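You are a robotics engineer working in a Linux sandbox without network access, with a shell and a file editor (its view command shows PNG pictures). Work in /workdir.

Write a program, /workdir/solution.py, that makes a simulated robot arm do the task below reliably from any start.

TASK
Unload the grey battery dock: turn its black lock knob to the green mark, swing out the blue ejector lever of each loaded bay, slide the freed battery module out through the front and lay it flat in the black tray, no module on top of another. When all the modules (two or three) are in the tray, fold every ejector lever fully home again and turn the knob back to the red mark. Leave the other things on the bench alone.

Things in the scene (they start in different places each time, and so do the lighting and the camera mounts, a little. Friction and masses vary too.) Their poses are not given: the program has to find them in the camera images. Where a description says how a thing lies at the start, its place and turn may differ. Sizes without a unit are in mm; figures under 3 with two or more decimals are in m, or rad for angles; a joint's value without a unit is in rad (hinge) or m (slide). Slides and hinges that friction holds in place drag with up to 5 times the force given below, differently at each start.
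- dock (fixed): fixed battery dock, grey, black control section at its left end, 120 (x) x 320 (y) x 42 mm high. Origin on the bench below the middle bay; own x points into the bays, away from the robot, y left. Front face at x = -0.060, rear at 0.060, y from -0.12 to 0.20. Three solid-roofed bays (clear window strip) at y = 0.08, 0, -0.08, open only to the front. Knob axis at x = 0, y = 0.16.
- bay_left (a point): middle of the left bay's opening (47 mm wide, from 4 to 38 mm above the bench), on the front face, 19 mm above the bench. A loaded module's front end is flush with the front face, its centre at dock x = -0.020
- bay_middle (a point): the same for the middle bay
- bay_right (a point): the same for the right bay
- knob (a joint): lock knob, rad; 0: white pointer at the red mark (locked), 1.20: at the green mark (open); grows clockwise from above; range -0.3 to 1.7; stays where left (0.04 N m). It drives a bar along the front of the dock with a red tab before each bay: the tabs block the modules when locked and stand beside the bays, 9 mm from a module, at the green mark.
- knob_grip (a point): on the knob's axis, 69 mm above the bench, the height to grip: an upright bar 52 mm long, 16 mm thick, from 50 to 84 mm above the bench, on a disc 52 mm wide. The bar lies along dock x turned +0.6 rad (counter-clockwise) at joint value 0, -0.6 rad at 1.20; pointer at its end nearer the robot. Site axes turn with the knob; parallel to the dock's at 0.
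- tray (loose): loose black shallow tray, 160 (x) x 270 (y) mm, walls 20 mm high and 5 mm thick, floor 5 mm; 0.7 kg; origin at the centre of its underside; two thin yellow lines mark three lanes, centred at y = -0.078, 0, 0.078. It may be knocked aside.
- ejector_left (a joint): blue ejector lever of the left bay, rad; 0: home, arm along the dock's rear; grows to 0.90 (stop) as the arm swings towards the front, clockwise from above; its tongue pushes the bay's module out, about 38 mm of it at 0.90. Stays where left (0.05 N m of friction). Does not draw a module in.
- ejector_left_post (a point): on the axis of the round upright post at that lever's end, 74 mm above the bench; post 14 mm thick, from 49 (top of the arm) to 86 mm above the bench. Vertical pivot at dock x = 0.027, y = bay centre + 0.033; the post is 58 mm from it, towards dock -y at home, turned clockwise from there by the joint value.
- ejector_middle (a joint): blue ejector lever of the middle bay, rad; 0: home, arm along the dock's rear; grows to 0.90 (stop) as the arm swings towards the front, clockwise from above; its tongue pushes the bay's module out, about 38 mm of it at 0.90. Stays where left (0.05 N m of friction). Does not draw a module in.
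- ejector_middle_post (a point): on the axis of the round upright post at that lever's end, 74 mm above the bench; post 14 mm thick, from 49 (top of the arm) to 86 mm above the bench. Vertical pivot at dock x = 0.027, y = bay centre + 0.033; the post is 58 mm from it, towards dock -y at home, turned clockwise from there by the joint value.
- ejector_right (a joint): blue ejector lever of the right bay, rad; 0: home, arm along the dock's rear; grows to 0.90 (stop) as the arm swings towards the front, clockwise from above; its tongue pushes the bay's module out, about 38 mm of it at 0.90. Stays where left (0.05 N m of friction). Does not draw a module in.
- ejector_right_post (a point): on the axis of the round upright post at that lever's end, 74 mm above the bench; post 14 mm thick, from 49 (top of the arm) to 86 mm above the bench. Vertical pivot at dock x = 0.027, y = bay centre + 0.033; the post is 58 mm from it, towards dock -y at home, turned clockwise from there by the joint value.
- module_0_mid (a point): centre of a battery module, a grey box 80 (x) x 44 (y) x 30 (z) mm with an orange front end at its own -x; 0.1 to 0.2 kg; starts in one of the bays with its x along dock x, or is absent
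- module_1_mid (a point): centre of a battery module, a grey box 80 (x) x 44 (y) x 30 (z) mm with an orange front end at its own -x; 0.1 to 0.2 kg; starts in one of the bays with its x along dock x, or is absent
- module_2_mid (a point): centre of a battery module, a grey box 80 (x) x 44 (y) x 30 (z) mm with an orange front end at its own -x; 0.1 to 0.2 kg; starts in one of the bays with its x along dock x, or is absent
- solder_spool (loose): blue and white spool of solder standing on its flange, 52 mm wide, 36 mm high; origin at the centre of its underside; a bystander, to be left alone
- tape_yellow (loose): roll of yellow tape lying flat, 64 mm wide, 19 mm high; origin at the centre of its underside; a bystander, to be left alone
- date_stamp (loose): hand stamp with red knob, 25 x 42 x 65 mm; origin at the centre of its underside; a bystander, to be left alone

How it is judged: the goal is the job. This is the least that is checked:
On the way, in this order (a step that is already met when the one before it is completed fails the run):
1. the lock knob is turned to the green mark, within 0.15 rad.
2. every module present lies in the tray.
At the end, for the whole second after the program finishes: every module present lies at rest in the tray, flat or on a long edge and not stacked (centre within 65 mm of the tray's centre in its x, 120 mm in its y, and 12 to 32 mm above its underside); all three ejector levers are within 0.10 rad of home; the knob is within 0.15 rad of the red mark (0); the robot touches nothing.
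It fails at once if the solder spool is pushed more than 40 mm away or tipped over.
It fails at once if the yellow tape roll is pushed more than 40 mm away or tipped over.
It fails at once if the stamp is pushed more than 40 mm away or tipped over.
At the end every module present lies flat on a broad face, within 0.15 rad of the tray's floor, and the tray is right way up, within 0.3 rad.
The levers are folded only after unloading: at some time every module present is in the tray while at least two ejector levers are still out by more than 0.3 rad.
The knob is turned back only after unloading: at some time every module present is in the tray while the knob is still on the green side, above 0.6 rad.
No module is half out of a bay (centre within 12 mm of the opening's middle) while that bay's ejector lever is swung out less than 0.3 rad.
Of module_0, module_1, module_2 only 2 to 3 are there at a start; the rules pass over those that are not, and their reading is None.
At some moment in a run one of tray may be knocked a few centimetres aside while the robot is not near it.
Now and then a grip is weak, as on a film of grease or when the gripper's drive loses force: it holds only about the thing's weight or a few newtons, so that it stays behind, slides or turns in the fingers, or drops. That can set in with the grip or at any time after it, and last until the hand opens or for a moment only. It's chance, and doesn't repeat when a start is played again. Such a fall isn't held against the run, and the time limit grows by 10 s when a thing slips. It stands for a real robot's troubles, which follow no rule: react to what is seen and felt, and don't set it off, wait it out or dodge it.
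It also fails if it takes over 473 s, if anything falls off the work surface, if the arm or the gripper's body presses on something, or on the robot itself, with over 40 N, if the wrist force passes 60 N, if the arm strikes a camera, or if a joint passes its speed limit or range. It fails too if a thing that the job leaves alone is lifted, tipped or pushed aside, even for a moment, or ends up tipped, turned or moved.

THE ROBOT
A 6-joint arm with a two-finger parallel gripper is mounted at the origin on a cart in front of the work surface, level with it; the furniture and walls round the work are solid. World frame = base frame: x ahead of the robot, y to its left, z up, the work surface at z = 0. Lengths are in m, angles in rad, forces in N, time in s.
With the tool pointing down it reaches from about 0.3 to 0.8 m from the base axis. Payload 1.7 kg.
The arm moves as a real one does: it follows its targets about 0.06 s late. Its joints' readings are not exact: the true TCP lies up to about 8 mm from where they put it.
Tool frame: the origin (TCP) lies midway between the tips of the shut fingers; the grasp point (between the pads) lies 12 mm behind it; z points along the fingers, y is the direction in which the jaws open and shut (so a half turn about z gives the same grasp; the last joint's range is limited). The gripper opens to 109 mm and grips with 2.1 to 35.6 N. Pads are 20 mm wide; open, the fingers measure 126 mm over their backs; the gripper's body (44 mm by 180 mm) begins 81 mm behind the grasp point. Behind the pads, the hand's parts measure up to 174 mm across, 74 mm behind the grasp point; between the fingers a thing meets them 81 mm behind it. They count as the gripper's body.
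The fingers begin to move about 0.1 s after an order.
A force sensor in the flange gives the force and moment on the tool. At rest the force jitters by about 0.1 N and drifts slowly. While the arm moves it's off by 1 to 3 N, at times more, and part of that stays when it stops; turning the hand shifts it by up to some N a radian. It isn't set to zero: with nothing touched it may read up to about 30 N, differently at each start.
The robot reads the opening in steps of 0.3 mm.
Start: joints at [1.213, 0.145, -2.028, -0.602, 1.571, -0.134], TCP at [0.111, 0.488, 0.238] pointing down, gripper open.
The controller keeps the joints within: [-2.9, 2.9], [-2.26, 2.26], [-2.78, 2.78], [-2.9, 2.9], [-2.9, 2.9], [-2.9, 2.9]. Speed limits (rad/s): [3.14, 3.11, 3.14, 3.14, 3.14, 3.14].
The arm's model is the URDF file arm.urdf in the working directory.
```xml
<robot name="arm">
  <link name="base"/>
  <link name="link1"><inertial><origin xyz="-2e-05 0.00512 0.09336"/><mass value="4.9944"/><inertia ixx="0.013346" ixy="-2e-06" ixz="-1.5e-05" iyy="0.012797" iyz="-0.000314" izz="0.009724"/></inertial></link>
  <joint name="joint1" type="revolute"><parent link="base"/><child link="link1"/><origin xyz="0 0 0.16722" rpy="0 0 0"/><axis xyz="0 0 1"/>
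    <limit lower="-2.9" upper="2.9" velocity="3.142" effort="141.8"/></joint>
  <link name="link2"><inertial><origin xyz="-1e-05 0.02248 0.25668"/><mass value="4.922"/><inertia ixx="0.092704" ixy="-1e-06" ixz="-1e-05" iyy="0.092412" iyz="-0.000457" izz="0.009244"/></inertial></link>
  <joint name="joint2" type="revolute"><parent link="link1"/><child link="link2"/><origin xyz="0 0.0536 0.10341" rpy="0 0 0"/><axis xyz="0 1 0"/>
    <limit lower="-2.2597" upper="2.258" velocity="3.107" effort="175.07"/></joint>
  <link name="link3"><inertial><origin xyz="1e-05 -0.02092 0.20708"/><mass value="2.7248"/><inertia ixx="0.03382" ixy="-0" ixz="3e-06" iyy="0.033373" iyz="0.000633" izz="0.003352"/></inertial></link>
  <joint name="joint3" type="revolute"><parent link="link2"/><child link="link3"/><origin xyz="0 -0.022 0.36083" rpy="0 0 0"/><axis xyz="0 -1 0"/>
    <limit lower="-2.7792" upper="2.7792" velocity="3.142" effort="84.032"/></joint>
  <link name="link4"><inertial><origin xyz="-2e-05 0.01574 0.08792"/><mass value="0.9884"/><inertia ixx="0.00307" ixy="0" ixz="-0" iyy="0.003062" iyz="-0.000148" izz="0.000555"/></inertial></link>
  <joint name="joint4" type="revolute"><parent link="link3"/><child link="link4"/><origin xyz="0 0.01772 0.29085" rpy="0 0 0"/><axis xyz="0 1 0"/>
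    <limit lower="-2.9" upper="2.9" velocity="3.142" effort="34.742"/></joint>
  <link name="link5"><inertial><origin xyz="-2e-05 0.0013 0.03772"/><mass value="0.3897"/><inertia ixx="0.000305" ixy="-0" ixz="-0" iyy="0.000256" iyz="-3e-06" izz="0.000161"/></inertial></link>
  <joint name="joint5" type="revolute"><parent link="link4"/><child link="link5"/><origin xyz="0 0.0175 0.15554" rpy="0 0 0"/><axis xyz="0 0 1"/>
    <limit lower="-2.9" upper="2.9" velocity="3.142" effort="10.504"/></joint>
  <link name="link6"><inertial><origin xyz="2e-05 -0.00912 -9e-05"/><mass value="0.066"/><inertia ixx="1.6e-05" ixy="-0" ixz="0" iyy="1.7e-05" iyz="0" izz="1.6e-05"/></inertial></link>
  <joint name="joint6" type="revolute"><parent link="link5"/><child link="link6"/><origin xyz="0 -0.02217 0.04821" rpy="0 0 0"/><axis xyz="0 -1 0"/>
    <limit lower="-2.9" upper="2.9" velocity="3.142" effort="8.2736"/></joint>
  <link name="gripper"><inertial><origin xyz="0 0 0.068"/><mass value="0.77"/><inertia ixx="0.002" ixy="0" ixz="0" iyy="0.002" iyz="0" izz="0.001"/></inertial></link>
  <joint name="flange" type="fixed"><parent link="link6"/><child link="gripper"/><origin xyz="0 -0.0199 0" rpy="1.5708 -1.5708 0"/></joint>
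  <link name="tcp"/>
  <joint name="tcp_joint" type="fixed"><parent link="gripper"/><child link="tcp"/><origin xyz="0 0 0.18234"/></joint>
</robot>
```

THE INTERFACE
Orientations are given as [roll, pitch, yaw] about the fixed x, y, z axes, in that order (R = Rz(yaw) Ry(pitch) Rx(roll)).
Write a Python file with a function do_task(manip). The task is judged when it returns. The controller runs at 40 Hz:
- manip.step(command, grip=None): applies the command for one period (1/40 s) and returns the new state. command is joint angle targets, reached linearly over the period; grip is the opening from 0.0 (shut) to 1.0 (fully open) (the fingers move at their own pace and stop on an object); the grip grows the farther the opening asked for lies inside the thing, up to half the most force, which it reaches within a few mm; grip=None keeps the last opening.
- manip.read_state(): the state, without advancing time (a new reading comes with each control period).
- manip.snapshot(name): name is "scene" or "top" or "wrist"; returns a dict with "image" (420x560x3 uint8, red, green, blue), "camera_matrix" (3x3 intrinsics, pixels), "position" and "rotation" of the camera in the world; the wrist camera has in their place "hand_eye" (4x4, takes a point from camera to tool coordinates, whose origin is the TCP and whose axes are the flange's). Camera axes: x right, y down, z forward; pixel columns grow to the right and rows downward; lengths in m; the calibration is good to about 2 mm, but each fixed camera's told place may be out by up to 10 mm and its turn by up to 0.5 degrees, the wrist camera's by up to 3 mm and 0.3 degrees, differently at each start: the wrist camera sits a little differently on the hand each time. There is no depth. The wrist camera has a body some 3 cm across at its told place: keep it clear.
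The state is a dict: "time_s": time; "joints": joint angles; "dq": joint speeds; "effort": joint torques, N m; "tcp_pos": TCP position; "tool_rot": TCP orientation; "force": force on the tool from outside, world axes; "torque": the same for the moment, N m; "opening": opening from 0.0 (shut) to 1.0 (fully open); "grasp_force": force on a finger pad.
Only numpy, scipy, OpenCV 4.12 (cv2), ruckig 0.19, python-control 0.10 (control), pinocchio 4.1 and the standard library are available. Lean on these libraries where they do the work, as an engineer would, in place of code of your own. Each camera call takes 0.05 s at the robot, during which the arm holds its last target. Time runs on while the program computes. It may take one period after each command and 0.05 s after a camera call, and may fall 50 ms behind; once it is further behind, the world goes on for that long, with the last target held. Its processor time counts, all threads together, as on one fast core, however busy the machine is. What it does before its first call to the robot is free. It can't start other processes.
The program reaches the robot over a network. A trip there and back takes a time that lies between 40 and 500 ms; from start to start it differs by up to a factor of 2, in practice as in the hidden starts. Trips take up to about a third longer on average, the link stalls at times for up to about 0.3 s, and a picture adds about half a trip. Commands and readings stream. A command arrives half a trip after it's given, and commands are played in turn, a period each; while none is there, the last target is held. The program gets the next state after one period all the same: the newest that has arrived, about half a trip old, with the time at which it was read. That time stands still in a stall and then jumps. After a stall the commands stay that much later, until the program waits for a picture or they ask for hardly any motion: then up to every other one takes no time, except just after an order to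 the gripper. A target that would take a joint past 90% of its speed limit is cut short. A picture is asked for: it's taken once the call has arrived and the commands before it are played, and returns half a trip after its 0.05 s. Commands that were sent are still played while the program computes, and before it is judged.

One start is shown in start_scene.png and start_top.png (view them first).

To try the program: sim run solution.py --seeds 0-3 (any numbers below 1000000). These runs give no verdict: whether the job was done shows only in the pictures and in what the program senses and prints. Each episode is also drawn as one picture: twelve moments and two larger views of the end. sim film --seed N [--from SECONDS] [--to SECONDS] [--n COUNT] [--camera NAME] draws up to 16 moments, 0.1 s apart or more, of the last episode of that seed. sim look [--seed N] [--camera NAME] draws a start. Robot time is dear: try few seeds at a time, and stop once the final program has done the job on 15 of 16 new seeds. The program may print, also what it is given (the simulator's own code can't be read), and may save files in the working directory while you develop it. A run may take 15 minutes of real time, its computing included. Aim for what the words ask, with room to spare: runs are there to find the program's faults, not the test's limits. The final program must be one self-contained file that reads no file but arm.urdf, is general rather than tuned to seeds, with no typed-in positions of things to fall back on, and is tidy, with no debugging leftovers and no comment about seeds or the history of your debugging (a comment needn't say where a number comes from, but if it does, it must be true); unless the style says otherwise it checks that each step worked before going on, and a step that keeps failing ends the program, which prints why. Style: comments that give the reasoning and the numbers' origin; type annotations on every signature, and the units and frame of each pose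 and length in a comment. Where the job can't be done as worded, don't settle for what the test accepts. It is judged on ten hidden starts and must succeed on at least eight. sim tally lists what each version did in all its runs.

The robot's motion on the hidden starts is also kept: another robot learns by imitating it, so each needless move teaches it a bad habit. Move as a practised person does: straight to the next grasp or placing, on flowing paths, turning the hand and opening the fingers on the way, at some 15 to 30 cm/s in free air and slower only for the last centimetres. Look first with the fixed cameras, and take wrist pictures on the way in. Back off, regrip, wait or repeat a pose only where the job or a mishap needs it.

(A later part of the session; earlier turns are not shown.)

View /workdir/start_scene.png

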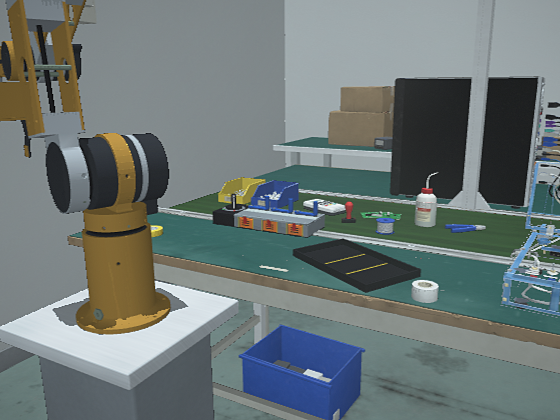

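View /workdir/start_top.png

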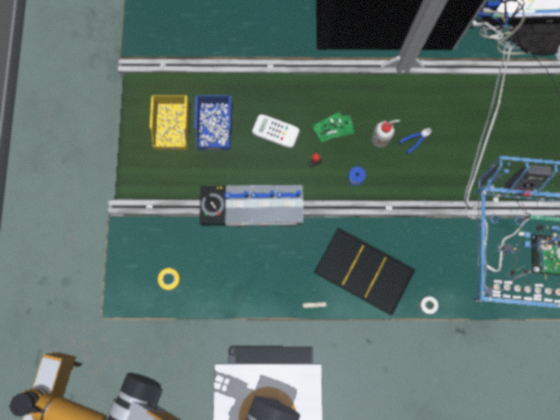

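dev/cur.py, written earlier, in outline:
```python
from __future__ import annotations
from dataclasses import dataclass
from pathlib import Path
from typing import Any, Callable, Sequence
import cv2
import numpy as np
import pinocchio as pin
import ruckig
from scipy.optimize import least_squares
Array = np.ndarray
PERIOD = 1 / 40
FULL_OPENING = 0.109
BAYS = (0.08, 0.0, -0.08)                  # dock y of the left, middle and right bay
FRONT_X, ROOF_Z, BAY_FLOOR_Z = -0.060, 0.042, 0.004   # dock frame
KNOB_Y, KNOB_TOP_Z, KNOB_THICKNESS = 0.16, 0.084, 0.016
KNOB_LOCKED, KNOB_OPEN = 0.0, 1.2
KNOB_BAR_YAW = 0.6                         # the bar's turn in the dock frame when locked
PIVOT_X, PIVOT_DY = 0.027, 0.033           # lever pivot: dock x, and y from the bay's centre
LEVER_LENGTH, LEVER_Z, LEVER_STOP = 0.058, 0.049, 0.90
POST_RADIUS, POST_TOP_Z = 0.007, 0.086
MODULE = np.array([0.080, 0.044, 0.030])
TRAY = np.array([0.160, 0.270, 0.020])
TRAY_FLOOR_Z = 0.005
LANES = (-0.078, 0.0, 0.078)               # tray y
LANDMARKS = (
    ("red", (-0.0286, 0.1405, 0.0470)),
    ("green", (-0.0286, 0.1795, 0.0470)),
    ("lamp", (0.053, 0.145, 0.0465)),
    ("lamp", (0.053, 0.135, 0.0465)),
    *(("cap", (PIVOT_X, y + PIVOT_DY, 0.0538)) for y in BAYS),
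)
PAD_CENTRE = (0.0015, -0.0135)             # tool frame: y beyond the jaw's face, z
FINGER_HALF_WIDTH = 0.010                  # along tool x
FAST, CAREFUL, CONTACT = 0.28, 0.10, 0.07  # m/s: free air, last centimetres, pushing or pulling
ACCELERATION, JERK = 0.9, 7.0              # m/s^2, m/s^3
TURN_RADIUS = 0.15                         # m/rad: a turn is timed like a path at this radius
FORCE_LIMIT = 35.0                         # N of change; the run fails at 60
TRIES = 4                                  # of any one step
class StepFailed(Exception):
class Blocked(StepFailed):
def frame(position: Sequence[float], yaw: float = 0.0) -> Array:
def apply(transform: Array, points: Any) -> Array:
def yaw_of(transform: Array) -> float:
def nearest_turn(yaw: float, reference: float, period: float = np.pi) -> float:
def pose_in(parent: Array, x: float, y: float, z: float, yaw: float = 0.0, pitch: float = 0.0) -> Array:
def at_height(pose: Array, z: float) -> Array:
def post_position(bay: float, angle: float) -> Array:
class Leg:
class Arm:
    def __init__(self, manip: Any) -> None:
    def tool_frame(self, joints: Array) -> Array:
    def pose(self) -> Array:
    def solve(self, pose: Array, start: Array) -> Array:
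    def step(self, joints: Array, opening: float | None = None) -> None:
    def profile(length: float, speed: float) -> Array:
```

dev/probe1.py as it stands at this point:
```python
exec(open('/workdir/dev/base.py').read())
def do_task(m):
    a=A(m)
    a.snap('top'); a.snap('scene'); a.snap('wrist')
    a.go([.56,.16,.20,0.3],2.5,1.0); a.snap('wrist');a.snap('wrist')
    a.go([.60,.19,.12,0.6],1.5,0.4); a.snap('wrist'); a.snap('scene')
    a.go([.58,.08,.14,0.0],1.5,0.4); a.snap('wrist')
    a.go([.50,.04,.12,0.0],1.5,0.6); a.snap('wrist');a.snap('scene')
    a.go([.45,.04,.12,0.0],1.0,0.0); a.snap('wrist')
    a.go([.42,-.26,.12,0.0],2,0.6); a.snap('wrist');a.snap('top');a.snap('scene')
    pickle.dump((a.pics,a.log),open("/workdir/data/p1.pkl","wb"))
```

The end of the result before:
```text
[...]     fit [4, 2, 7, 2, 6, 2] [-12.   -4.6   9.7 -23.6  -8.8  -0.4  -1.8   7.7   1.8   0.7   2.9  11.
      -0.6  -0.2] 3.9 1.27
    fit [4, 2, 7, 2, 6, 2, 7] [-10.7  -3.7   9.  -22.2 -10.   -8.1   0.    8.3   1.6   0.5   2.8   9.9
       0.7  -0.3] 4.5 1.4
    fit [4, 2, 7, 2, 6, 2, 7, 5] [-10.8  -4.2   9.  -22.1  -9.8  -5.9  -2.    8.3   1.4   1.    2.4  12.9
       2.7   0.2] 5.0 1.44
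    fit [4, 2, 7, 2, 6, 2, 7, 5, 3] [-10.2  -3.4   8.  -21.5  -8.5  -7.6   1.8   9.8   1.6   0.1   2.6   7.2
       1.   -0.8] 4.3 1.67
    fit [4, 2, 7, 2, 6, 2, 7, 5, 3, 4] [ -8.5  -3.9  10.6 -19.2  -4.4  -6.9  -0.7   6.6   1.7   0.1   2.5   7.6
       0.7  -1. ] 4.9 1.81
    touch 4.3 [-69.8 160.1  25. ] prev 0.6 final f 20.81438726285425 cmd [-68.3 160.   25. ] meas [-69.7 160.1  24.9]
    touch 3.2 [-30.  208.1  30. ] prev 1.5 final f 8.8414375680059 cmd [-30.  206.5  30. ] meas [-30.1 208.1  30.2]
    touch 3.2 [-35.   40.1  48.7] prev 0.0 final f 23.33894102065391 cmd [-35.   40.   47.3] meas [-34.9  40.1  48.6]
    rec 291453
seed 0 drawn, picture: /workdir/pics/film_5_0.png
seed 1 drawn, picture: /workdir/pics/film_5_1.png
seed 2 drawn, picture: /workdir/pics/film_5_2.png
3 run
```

```bash
cd /workdir; python3 - <<'E'
import pickle,cv2,numpy as np
w=[]
for k,idx in (('306845',[1]),('301674',[1,2,3,4]),('291453',[1,2,3,4,6,7,8])):
    p,l=pickle.load(open(f'data/r_{k}.pkl','rb')); w+=[p[i]['image'][...,::-1] for i in idx]
cv2.imwrite('/workdir/data/m.png',np.vstack([np.hstack(w[i:i+3]) for i in range(0,12,3)]))
E
```

View /workdir/data/m.png

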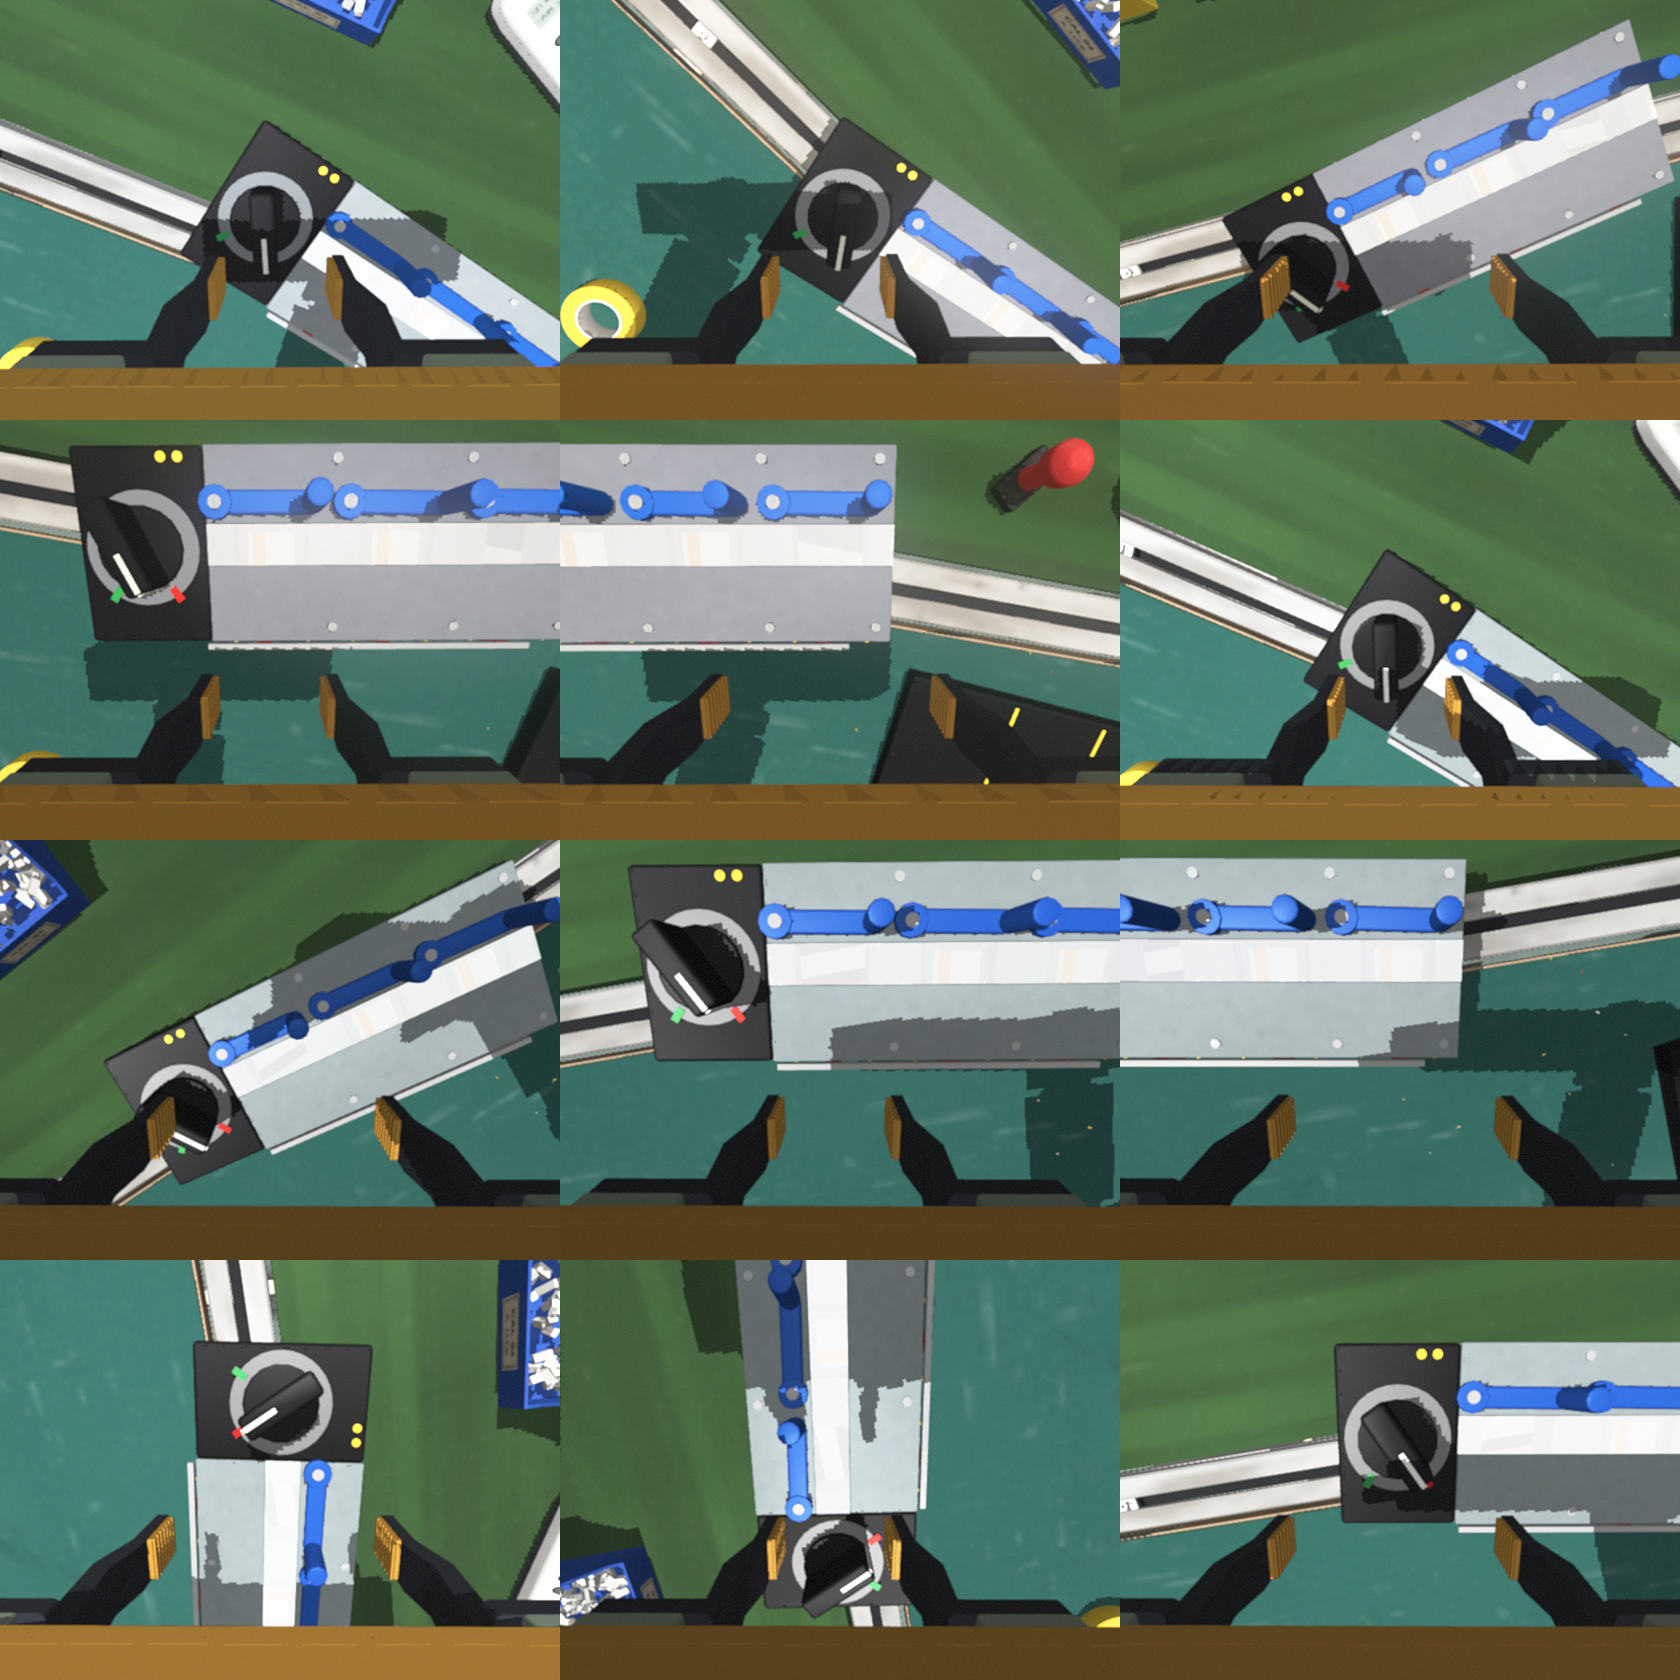

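```bash
cd /workdir; cat > dev/an3.py <<'E'
import sys,time,pickle; sys.path.insert(0,'dev')
from cur import *
import cur
np.set_printoptions(suppress=True,linewidth=160)
def V(d): return View(d['image'],d['camera_matrix'],pin.SE3(pin.rpy.rpyToMatrix(*d['rotation']),d['position']).homogeneous)
class M:
    def read_state(s): return s.d['state']
    def snapshot(s,n): return s.d
runs=[]
import io,contextlib
for f,idx in (('p1',[7,4,5,8]),('r_301674',range(1,9)),('r_291453',range(1,9))):
    p,l=pickle.load(open(f'data/{f}.pkl','rb'))
    D,_=locate(V(p[0]), DOCK_LOOK, (0.55, 0), 0.3, np.arange(-0.8, 0.81, 0.1), 0.006)
    m=M(); m.d=p[0]; arm=Arm(m); e=Eyes(arm); e.rough_dock=e.dock=D; obs=[]; pads=[]
    for i in idx:
        m.d=p[i]
        with contextlib.redirect_stdout(io.StringIO()): v=e.wrist(True,False)
        q,P,U=e.sightings[-1]
        ids=[int(np.argmin([np.linalg.norm(np.array(L[1])-x) for L in LANDMARKS])) for x in P]
        # pointer
        c=v.project(apply(e.dock,(-.015*np.cos(.6),.16-.015*np.sin(.6),.084))); U=list(U)
        g=v.image.min(2); 
        for th in (200,):
            n,lab,st,ce=cv2.connectedComponentsWithStats((g>th).astype(np.uint8))
            for j in range(1,n):
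                if np.linalg.norm(ce[j]-c)<10 and 120<st[j,4]<400: ids.append(7); U.append(ce[j])
        obs.append((q,ids,np.array(U)))
        hsv=cv2.cvtColor(v.image,cv2.COLOR_RGB2HSV); mk=cv2.inRange(hsv,(11,90,40),(23,255,255)); mk[:240]=0; mk[340:]=0
        mk=cv2.morphologyEx(mk,cv2.MORPH_OPEN,np.ones((3,3)))
        cs=sorted(cv2.findContours(mk,cv2.RETR_EXTERNAL,cv2.CHAIN_APPROX_NONE)[0],key=cv2.contourArea)[-2:]
        cs=sorted(cs,key=lambda c:c[:,0,0].mean()); pads.append((p[i]['state']['opening']*.109/2,[np.array([cv2.moments(c)[k] for k in('m10','m01')])/cv2.moments(c)['m00'] for c in cs]))
    t=None
    if f=='r_291453':
        k=[j for j,x in enumerate(l) if x[2]['force'][2]-l[0][2]['force'][2]>15][0]; t=l[k][2]['joints']
    runs.append((e,obs,pads,t))
def hullc(K,H,w,s,z0):
    P=np.array([[x*.0091,s*(w+y),z] for x in(-1,1) for y in (0,.0031) for z in (z0,z0-.027)])
    u=apply(np.linalg.inv(H),P)@K.T; h=cv2.convexHull((u[:,:2]/u[:,2:]*1).astype(np.float32)); h=h[:,0].astype(float)
    return h
def cen(K,H,w,s,z0):
    P=np.array([[x*.0091,s*(w+y),z] for x in(-1,1) for y in (0,.0031) for z in (z0,z0-.027)])
    u=apply(np.linalg.inv(H),P)@K.T; u=u[:,:2]/u[:,2:]; h=u[cv2.convexHull(u.astype(np.float32),returnPoints=False)[:,0]]
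    n=np.roll(h,-1,0); c=h[:,0]*n[:,1]-n[:,0]*h[:,1]; return ((h+n)*c[:,None]).sum(0)/(3*c.sum())
def res(v,show=False):
    g=v[:10]*1e-3
    L=np.array([[-g[0]*np.cos(.6),.16-g[0]*np.sin(.6),g[1]],[-g[0]*np.cos(.6),.16+g[0]*np.sin(.6),g[1]],[g[2],g[3],g[5]],[g[2],g[4],g[5]]]+[[.027,y+.033,g[6]] for y in BAYS]+[[-g[7]*np.cos(.6),.16-g[7]*np.sin(.6),.0843]])
    r=[]
    for k,(e,obs,pads,t) in enumerate(runs):
        sc=v[10+15*k:24+15*k]; fo=v[24+15*k]; dock,off,H=e.unpack(sc*e.SPREAD); r+=list(sc)+[fo]; K=e.matrix.copy(); K[0,0]*=1+FS*fo; K[1,1]*=1+FS*fo
        for q,ids,U in obs:
            u=apply(np.linalg.inv(e.arm.tool_frame(q+off)@H)@dock,L[ids])@K.T; d=u[:,:2]/u[:,2:]-U; r+=list(d.ravel()/.5)
            if show: print(k,ids,d.round(1).tolist())
        for w,cs in pads:
            d=np.array([cen(K,H,w,s,g[8])-c for s,c in zip((-1,1),cs)]); r+=list(d.ravel()/1.)
            if show: print('  pad',round(w,3),d.round(1).tolist())
        if t is not None: r.append((e.arm.tool_frame(t+off)[2,3]-.042)/.0002)
        if show: print((sc*e.SPREAD*1e3).round(1),fo*FS)
    return np.r_[r,v[9],v[8]/2]
for FS in (1e-6,0.01):
    s=least_squares(res,np.r_[34.6,44,53,145,135,44,52,15,0,0,np.zeros(45)],loss='soft_l1'); print(s.x[:10].round(1),s.cost); res(s.x,True)
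e=runs[0][0]
for w in (.02,.03,.0545):
    c=cen(e.matrix,e.hand_eye,w,1,0.)
    print(w,least_squares(lambda a:(lambda u:u[:2]/u[2]-c)(apply(np.linalg.inv(e.hand_eye),(a[0],w+.0015,a[1]))@e.matrix.T),[0,-.01]).x*1e3)
E
python3 dev/an3.py
```

```text
[ 34.8  42.   53.3 145.2 135.2  43.8  50.4  15.7  20.   -0. ] 246.59588959676466
0 [1, 5, 0, 2, 3, 4, 7] [[0.2, -0.4], [-0.7, -0.1], [0.0, -0.1], [-0.0, -0.0], [-0.1, -0.0], [0.1, -0.1], [-0.5, -0.3]]
0 [2, 5, 3, 0, 1, 4, 7] [[0.4, -0.1], [0.1, -0.1], [0.2, -0.0], [0.3, 0.0], [0.4, 0.1], [0.1, 0.1], [0.4, -0.0]]
0 [0, 4, 2, 3, 1, 7] [[0.0, 0.5], [-0.6, -0.1], [-0.1, 0.2], [-0.2, 0.2], [0.4, 0.0], [-0.1, 0.0]]
0 [1, 0] [[-0.5, 0.1], [-0.1, 0.5]]
  pad 0.022 [[0.3, -0.5], [-0.2, -0.5]]
  pad 0.055 [[0.3, 0.0], [-0.1, 0.1]]
  pad 0.022 [[0.1, 0.2], [0.1, 0.1]]
  pad 0.033 [[0.4, -0.3], [-0.1, -0.2]]
[  0.6  -0.    5.  -43.3  -3.   -2.5  -5.9   3.7   1.   -1.3  21.4  -0.1   2.2   1.6] -2.680273419396565e-11
1 [1, 4, 2, 3] [[-0.7, 0.1], [0.1, -0.0], [0.3, -0.6], [0.3, -0.2]]
1 [6, 5, 2, 3, 4, 0] [[-0.0, 0.5], [-0.3, 0.6], [0.6, 0.5], [0.4, 0.6], [0.4, 0.2], [0.6, 0.3]]
1 [1, 0, 2, 3, 4, 7] [[-0.7, 0.2], [-0.6, 0.5], [-0.2, -0.4], [0.1, -0.2], [-0.2, 0.2], [3.6, -1.4]]
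1 [6, 5] [[-1.4, -0.0], [-1.9, -0.5]]
1 [1, 6, 5, 0, 2, 3, 4] [[0.7, -1.1], [0.8, 0.2], [0.3, 0.1], [0.0, 0.2], [-0.1, -0.4], [0.1, -0.5], [0.2, -0.3]]
1 [4, 0, 1] [[0.7, 1.6], [1.0, 0.4], [0.1, 0.4]]
1 [1, 5, 0, 4] [[-1.6, -1.7], [-0.3, -0.5], [0.9, -0.2], [-0.1, 0.1]]
1 [0, 1, 2, 3, 4, 7] [[-2.5, -0.1], [-0.2, 0.6], [-0.2, 1.9], [-0.4, 2.0], [-1.2, 1.8], [3.8, -1.1]]
  pad 0.025 [[-0.1, 0.1], [0.2, -0.7]]
  pad 0.05 [[-0.6, 0.2], [0.0, -0.3]]
  pad 0.025 [[-0.2, -0.4], [0.4, 0.1]]
  pad 0.05 [[-0.1, -0.4], [0.4, -0.6]]
  pad 0.025 [[-0.1, -0.3], [0.3, -0.8]]
  pad 0.05 [[-0.1, 0.2], [0.2, -0.0]]
  pad 0.025 [[-0.6, -0.7], [0.8, -0.3]]
  pad 0.05 [[-0.2, -0.0], [0.1, -0.4]]
[  6.1  -8.6   7.2 -47.9 -18.3 -12.   12.2   1.9   1.3   1.1  22.1  -2.3  -4.3  -0.7] 2.552067694175568e-10
2 [1, 4, 2, 3] [[0.6, 0.1], [-0.3, -0.1], [-0.1, 0.3], [-0.3, 0.3]]
2 [1, 0, 6, 2, 3, 5, 4, 7] [[0.5, -2.1], [0.1, 0.3], [-1.5, 0.0], [-0.2, 0.4], [-0.3, 0.2], [-1.3, 0.1], [-0.4, -0.1], [-0.2, -0.2]]
2 [1, 0, 5, 2, 3, 4, 7] [[2.2, -0.7], [2.0, -0.4], [1.3, 0.0], [2.7, -0.2], [2.5, -0.2], [2.1, -0.2], [2.5, -1.3]]
2 [6, 5] [[-1.3, 1.1], [-0.5, 1.1]]
2 [6, 1, 0, 2, 3, 5, 4, 7] [[1.7, -0.4], [-0.3, -0.0], [-0.1, 0.2], [-0.3, -0.9], [-0.3, -1.0], [0.7, -0.6], [0.5, -0.8], [-0.5, 0.1]]
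2 [0, 1, 4, 2, 3, 7] [[1.4, -0.8], [-0.5, 0.6], [-1.3, -0.1], [-1.4, 0.6], [-1.4, 0.5], [-0.8, 0.7]]
2 [5, 0, 1, 7] [[1.2, 1.7], [1.6, 0.7], [1.2, 0.4], [1.8, -0.0]]
2 [1, 4, 3, 2] [[-1.5, 0.1], [-0.8, -0.7], [-0.8, -1.1], [-0.9, -1.1]]
  pad 0.025 [[-0.4, 0.8], [0.2, -0.2]]
  pad 0.05 [[-0.3, 0.5], [0.5, -0.0]]
  pad 0.025 [[-0.2, 0.0], [0.2, 0.3]]
  pad 0.05 [[0.1, 0.0], [0.4, 0.4]]
  pad 0.025 [[-0.1, -0.1], [0.1, 0.2]]
  pad 0.05 [[0.2, 0.4], [0.4, 0.3]]
  pad 0.025 [[-0.5, -0.2], [0.4, -0.5]]
  pad 0.05 [[0.2, 0.2], [0.3, 0.3]]
[ -8.3  -4.    7.4 -54.  -17.5  -4.   -1.6   6.6   0.8   0.5  21.    9.4   5.5   0.8] -5.5550708352769635e-11
[ 34.8  41.9  53.3 145.1 135.2  43.9  50.4  15.7  20.1   0. ] 245.39135380571093
0 [1, 5, 0, 2, 3, 4, 7] [[0.2, -0.4], [-0.7, -0.1], [0.0, -0.1], [-0.1, -0.0], [-0.1, -0.1], [0.1, -0.1], [-0.4, -0.3]]
0 [2, 5, 3, 0, 1, 4, 7] [[0.4, -0.1], [0.0, -0.1], [0.2, -0.0], [0.2, 0.0], [0.4, 0.1], [0.1, 0.1], [0.3, -0.0]]
0 [0, 4, 2, 3, 1, 7] [[-0.0, 0.5], [-0.6, -0.1], [-0.1, 0.3], [-0.1, 0.2], [0.4, 0.0], [-0.1, 0.0]]
0 [1, 0] [[-0.5, 0.2], [-0.1, 0.6]]
  pad 0.022 [[0.3, -0.5], [-0.2, -0.5]]
  pad 0.055 [[0.3, 0.0], [-0.1, 0.1]]
  pad 0.022 [[0.1, 0.3], [0.1, 0.1]]
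  pad 0.033 [[0.4, -0.3], [-0.0, -0.2]]
[  0.6  -0.1   4.9 -43.5  -3.   -2.6  -6.    3.8   1.   -1.3  21.5  -0.1   2.2   1.6] -0.00010636764172309828
1 [1, 4, 2, 3] [[-0.8, 0.1], [0.1, -0.0], [0.4, -0.6], [0.4, -0.3]]
1 [6, 5, 2, 3, 4, 0] [[0.1, 0.4], [-0.3, 0.5], [0.5, 0.5], [0.3, 0.6], [0.4, 0.1], [0.6, 0.5]]
1 [1, 0, 2, 3, 4, 7] [[-0.5, 0.2], [-0.5, 0.5], [-0.0, -0.2], [0.2, -0.0], [-0.2, 0.2], [3.9, -1.4]]
1 [6, 5] [[-1.3, -0.0], [-1.4, -0.3]]
1 [1, 6, 5, 0, 2, 3, 4] [[0.5, -1.0], [1.2, 0.1], [0.5, 0.1], [-0.1, 0.3], [-0.3, -0.6], [-0.1, -0.6], [0.1, -0.4]]
1 [4, 0, 1] [[0.7, 1.5], [1.0, 0.3], [0.1, 0.3]]
1 [1, 5, 0, 4] [[-1.4, -1.5], [-0.3, -0.5], [1.0, -0.1], [-0.1, 0.1]]
1 [0, 1, 2, 3, 4, 7] [[-2.6, -0.2], [-0.2, 0.5], [-0.3, 1.9], [-0.5, 2.0], [-1.4, 1.7], [3.6, -1.3]]
  pad 0.025 [[-0.1, 0.1], [0.2, -0.6]]
  pad 0.05 [[-0.6, 0.2], [-0.0, -0.3]]
  pad 0.025 [[-0.3, -0.4], [0.4, 0.2]]
  pad 0.05 [[-0.1, -0.4], [0.4, -0.5]]
  pad 0.025 [[-0.1, -0.3], [0.2, -0.8]]
  pad 0.05 [[-0.1, 0.2], [0.2, 0.0]]
  pad 0.025 [[-0.7, -0.7], [0.8, -0.3]]
  pad 0.05 [[-0.2, -0.0], [0.1, -0.3]]
[  6.1  -8.    8.3 -49.6 -19.2 -11.8  13.9   1.3   1.5   1.2  20.5  -2.   -3.2  -0.7] 0.010294915460873742
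2 [1, 4, 2, 3] [[0.7, 0.1], [-0.3, -0.1], [-0.1, 0.3], [-0.2, 0.3]]
2 [1, 0, 6, 2, 3, 5, 4, 7] [[0.5, -2.1], [0.1, 0.3], [-1.5, 0.0], [-0.2, 0.4], [-0.3, 0.2], [-1.4, 0.1], [-0.4, -0.1], [-0.2, -0.2]]
2 [1, 0, 5, 2, 3, 4, 7] [[2.2, -0.8], [2.0, -0.4], [1.2, 0.0], [2.7, -0.2], [2.5, -0.2], [2.1, -0.2], [2.6, -1.3]]
2 [6, 5] [[-1.3, 1.1], [-0.5, 1.1]]
2 [6, 1, 0, 2, 3, 5, 4, 7] [[1.7, -0.4], [-0.3, -0.0], [-0.0, 0.2], [-0.3, -0.9], [-0.3, -1.0], [0.7, -0.6], [0.5, -0.8], [-0.5, 0.1]]
2 [0, 1, 4, 2, 3, 7] [[1.4, -0.9], [-0.5, 0.6], [-1.3, -0.1], [-1.4, 0.7], [-1.3, 0.5], [-0.8, 0.6]]
2 [5, 0, 1, 7] [[1.2, 1.7], [1.6, 0.7], [1.2, 0.4], [1.8, -0.0]]
2 [1, 4, 3, 2] [[-1.5, 0.1], [-0.8, -0.7], [-0.8, -1.1], [-0.9, -1.1]]
  pad 0.025 [[-0.4, 0.8], [0.2, -0.2]]
  pad 0.05 [[-0.3, 0.5], [0.5, -0.0]]
  pad 0.025 [[-0.2, 0.0], [0.2, 0.3]]
  pad 0.05 [[0.1, 0.0], [0.4, 0.4]]
  pad 0.025 [[-0.1, -0.1], [0.1, 0.2]]
  pad 0.05 [[0.2, 0.4], [0.4, 0.3]]
  pad 0.025 [[-0.5, -0.2], [0.4, -0.5]]
  pad 0.05 [[0.2, 0.2], [0.3, 0.3]]
[ -8.3  -3.9   7.5 -54.2 -17.5  -4.1  -1.6   6.5   0.8   0.5  21.    9.4   5.7   0.9] 0.0006571088072666568
0.02 [  0.31243445 -16.36515835]
0.03 [  0.20380504 -15.94222422]
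0.0545 [  0.14245319 -15.54292225]
```

```bash
cd /workdir; sed -i "s/>15\]\[0\]/>15][-3]/; s/for FS in (1e-6,0.01)/for FS in (1e-6,)/" dev/an3.py
python3 - <<'E'
s=open('/workdir/dev/an3.py').read()
s=s.replace("for q,ids,U in obs:\n            u=apply(np.linalg.inv(e.arm.tool_frame(q+off)@H)@dock,L[ids])","for j,(q,ids,U) in enumerate(obs):\n            n=v[55+24*k+3*j:58+24*k+3*j]; r+=list(n/.7)\n            if show: print(n.round(1),end='')\n            u=apply(np.linalg.inv(e.arm.tool_frame(q+off)@H)@dock,L[ids]+n*1e-3)").replace("np.zeros(45)","np.zeros(45+72)").replace("if show: print('  pad'","if 0: print('  pad'")
open('/workdir/dev/an3.py','w').write(s)
E
python3 dev/an3.py; python3 - <<'E'
import pickle,numpy as np
np.set_printoptions(suppress=True,linewidth=160)
p,l=pickle.load(open('/workdir/data/r_291453.pkl','rb'))
for x in p[1:]: print(((x['state']['joints']-l[x['tick']-1][0])*1e3).round(1),x['state']['dq'].round(3), x['state']['time_s'],l[x['tick']-1][2]['time_s'])
E
```

```text
[ 34.8  42.8  53.  145.2 135.2  42.   49.8  14.6  -1.5   0. ] 77.24191981017475
[-0.2 -0.1 -0.1]0 [1, 5, 0, 2, 3, 4, 7] [[0.0, -0.3], [-0.1, 0.0], [0.2, -0.0], [0.0, 0.1], [0.0, 0.1], [0.4, -0.1], [-1.0, 0.1]]
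[ 0.1 -0.   0. ]0 [2, 5, 3, 0, 1, 4, 7] [[0.1, -0.1], [-0.1, 0.0], [-0.1, -0.1], [0.2, -0.0], [0.1, -0.0], [0.1, 0.1], [-0.3, 0.1]]
[ 0.1 -0.2 -0. ]0 [0, 4, 2, 3, 1, 7] [[0.1, 0.6], [-0.1, -0.0], [0.0, -0.2], [-0.0, -0.2], [0.3, -0.0], [-0.4, 0.0]]
[-0.   0.3  0. ]0 [1, 0] [[-0.2, -0.2], [0.4, 0.2]]
[-3.8 -0.4  8.2 -3.4  5.5 -3.7 -3.6  2.   1.  -1.4  0.2 -0.8  1.3  1.2] -3.477719982568547e-11
[-0.3 -0.2 -0.5]1 [1, 4, 2, 3] [[-0.6, 0.1], [0.1, 0.2], [0.1, -0.4], [0.1, -0.1]]
[ 0.5 -0.2  0.1]1 [6, 5, 2, 3, 4, 0] [[-0.0, -0.3], [-0.5, 0.0], [0.1, 0.3], [-0.0, 0.4], [0.0, -0.0], [0.3, -0.1]]
[ 0.5 -0.1 -0. ]1 [1, 0, 2, 3, 4, 7] [[-0.4, 0.2], [-0.3, 0.4], [-0.1, -0.1], [0.2, 0.0], [-0.1, 0.2], [3.0, -0.6]]
[-0.1 -0.1 -0.1]1 [6, 5] [[0.1, -0.0], [-0.1, -0.0]]
[-0.3  0.7  0. ]1 [1, 6, 5, 0, 2, 3, 4] [[0.8, -1.2], [0.4, 0.3], [-0.1, 0.3], [0.0, 0.0], [-0.3, -0.1], [-0.1, -0.1], [-0.1, -0.0]]
[-0.9  0.7 -0.3]1 [4, 0, 1] [[0.1, 1.2], [0.7, -0.1], [-0.3, -0.2]]
[-0.2 -0.2 -0.1]1 [1, 5, 0, 4] [[-1.4, -0.9], [-0.2, -0.2], [1.0, 0.3], [0.1, 0.7]]
[ 1.5 -0.2  1.7]1 [0, 1, 2, 3, 4, 7] [[-1.9, -0.6], [-0.3, 0.3], [0.0, 0.2], [0.0, 0.3], [-0.0, 0.5], [3.4, -1.2]]
[  3.7 -10.1   8.7  -2.7   2.1  -2.    7.2   1.4   1.1   1.6   0.2   0.4  -2.   -0.2] -1.0229998690498138e-11
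[ 0.1 -0.1  0.1]2 [1, 4, 2, 3] [[0.2, 0.2], [0.0, -0.1], [-0.1, -0.1], [-0.2, -0.1]]
[-0.3 -0.4  0.3]2 [1, 0, 6, 2, 3, 5, 4, 7] [[0.4, -1.8], [0.4, 0.4], [-0.4, -0.4], [-0.0, 0.4], [-0.1, 0.1], [-0.3, -0.2], [0.0, -0.1], [-0.1, 0.6]]
[-0.1  1.5  0.2]2 [1, 0, 5, 2, 3, 4, 7] [[-0.4, -0.3], [0.0, 0.0], [-0.0, 0.6], [0.5, -0.1], [0.4, -0.0], [0.3, 0.1], [-0.4, -0.2]]
[ 0.1 -0.1  0.3]2 [6, 5] [[-0.3, 0.0], [0.2, 0.0]]
[-1.1  0.2 -2. ]2 [6, 1, 0, 2, 3, 5, 4, 7] [[0.3, -0.0], [-0.1, -0.0], [0.0, 0.1], [-0.1, -0.2], [-0.2, -0.2], [0.2, -0.1], [0.5, -0.2], [-0.4, 0.5]]
[1.  0.4 0.6]2 [0, 1, 4, 2, 3, 7] [[1.9, -0.9], [0.1, -0.1], [-0.4, 0.2], [-0.3, 0.3], [-0.4, 0.2], [0.1, 0.0]]
[ 0.6 -0.3 -0.1]2 [5, 0, 1, 7] [[-0.4, 0.2], [0.2, 0.0], [-0.2, -0.0], [0.7, -0.1]]
[-0.3 -0.3 -1.8]2 [1, 4, 3, 2] [[-0.7, 0.5], [0.2, 0.1], [0.0, -0.2], [0.0, -0.2]]
[-7.4 -4.2 13.4 -3.3  6.3 -3.4 -1.6  1.7  1.6 -0.3 -0.6  4.9  0.8 -0.6] -7.40278244195318e-11
0.02 [  0.31243445 -16.36515835]
0.03 [  0.20380504 -15.94222422]
0.0545 [  0.14245319 -15.54292225]
[-1.3 -1.  -2.6 -1.7  0.  -0.7] [ 0.    -0.001  0.012  0.01  -0.     0.004] 3.6333 3.15
[ 2.1  2.4  2.3  3.9 -0.4  0. ] [-0.008 -0.013 -0.011 -0.026  0.001 -0.   ] 5.1167 4.6333
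[-1.8 -1.1 -1.5  0.1  0.   0.7] [ 0.01   0.    -0.001 -0.001 -0.001 -0.003] 6.35 5.8667
[-0.7  0.3  0.4 -0.1  0.4 -0.1] [ 0.    -0.004 -0.003 -0.001 -0.002  0.002] 7.8583 7.375
[ 1.  -1.7 -2.3 -1.4 -0.6 -0.5] [-0.002  0.01  -0.001  0.008  0.003  0.001] 9.3917 8.9083
[-1.7  1.4  2.1  3.1  0.8  0.8] [ 0.007 -0.001  0.001 -0.014 -0.005 -0.004] 11.175 10.6917
[ 0.7  2.   0.7 -0.3 -1.1 -0.8] [ 0.002 -0.002  0.    -0.001  0.     0.005] 13.8333 13.35
[-1.1 -2.8 -0.2  0.5  0.8  0.9] [-0.001  0.019  0.001 -0.    -0.003 -0.002] 15.6167 15.1333
```

```bash
cd /workdir; python3 - <<'E'
import pickle,numpy as np,sys
sys.path.insert(0,'dev')
exec(open('dev/base.py').read())
import matplotlib; matplotlib.use('Agg'); import matplotlib.pyplot as plt
p,l=pickle.load(open('/workdir/data/r_291453.pkl','rb'))
l=l[400:]
c=np.array([fk(x[0])[:3,3] for x in l]); m=np.array([x[2]['tcp_pos'] for x in l]); f=np.array([x[2]['force'] for x in l])
fig,ax=plt.subplots(3,1,figsize=(16,11))
best=min(range(5,30),key=lambda k:np.abs(m[k:]-c[:-k]).mean()); print(best)
ax[0].plot(c-c.mean(0)); ax[1].plot((m[best:]-c[:-best])*1e3); ax[1].set_ylim(-4,4); ax[1].grid(); ax[2].plot(f[best:]-f[0]); plt.savefig('data/m.png')
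E
```

View /workdir/data/m.png

```text
14
```

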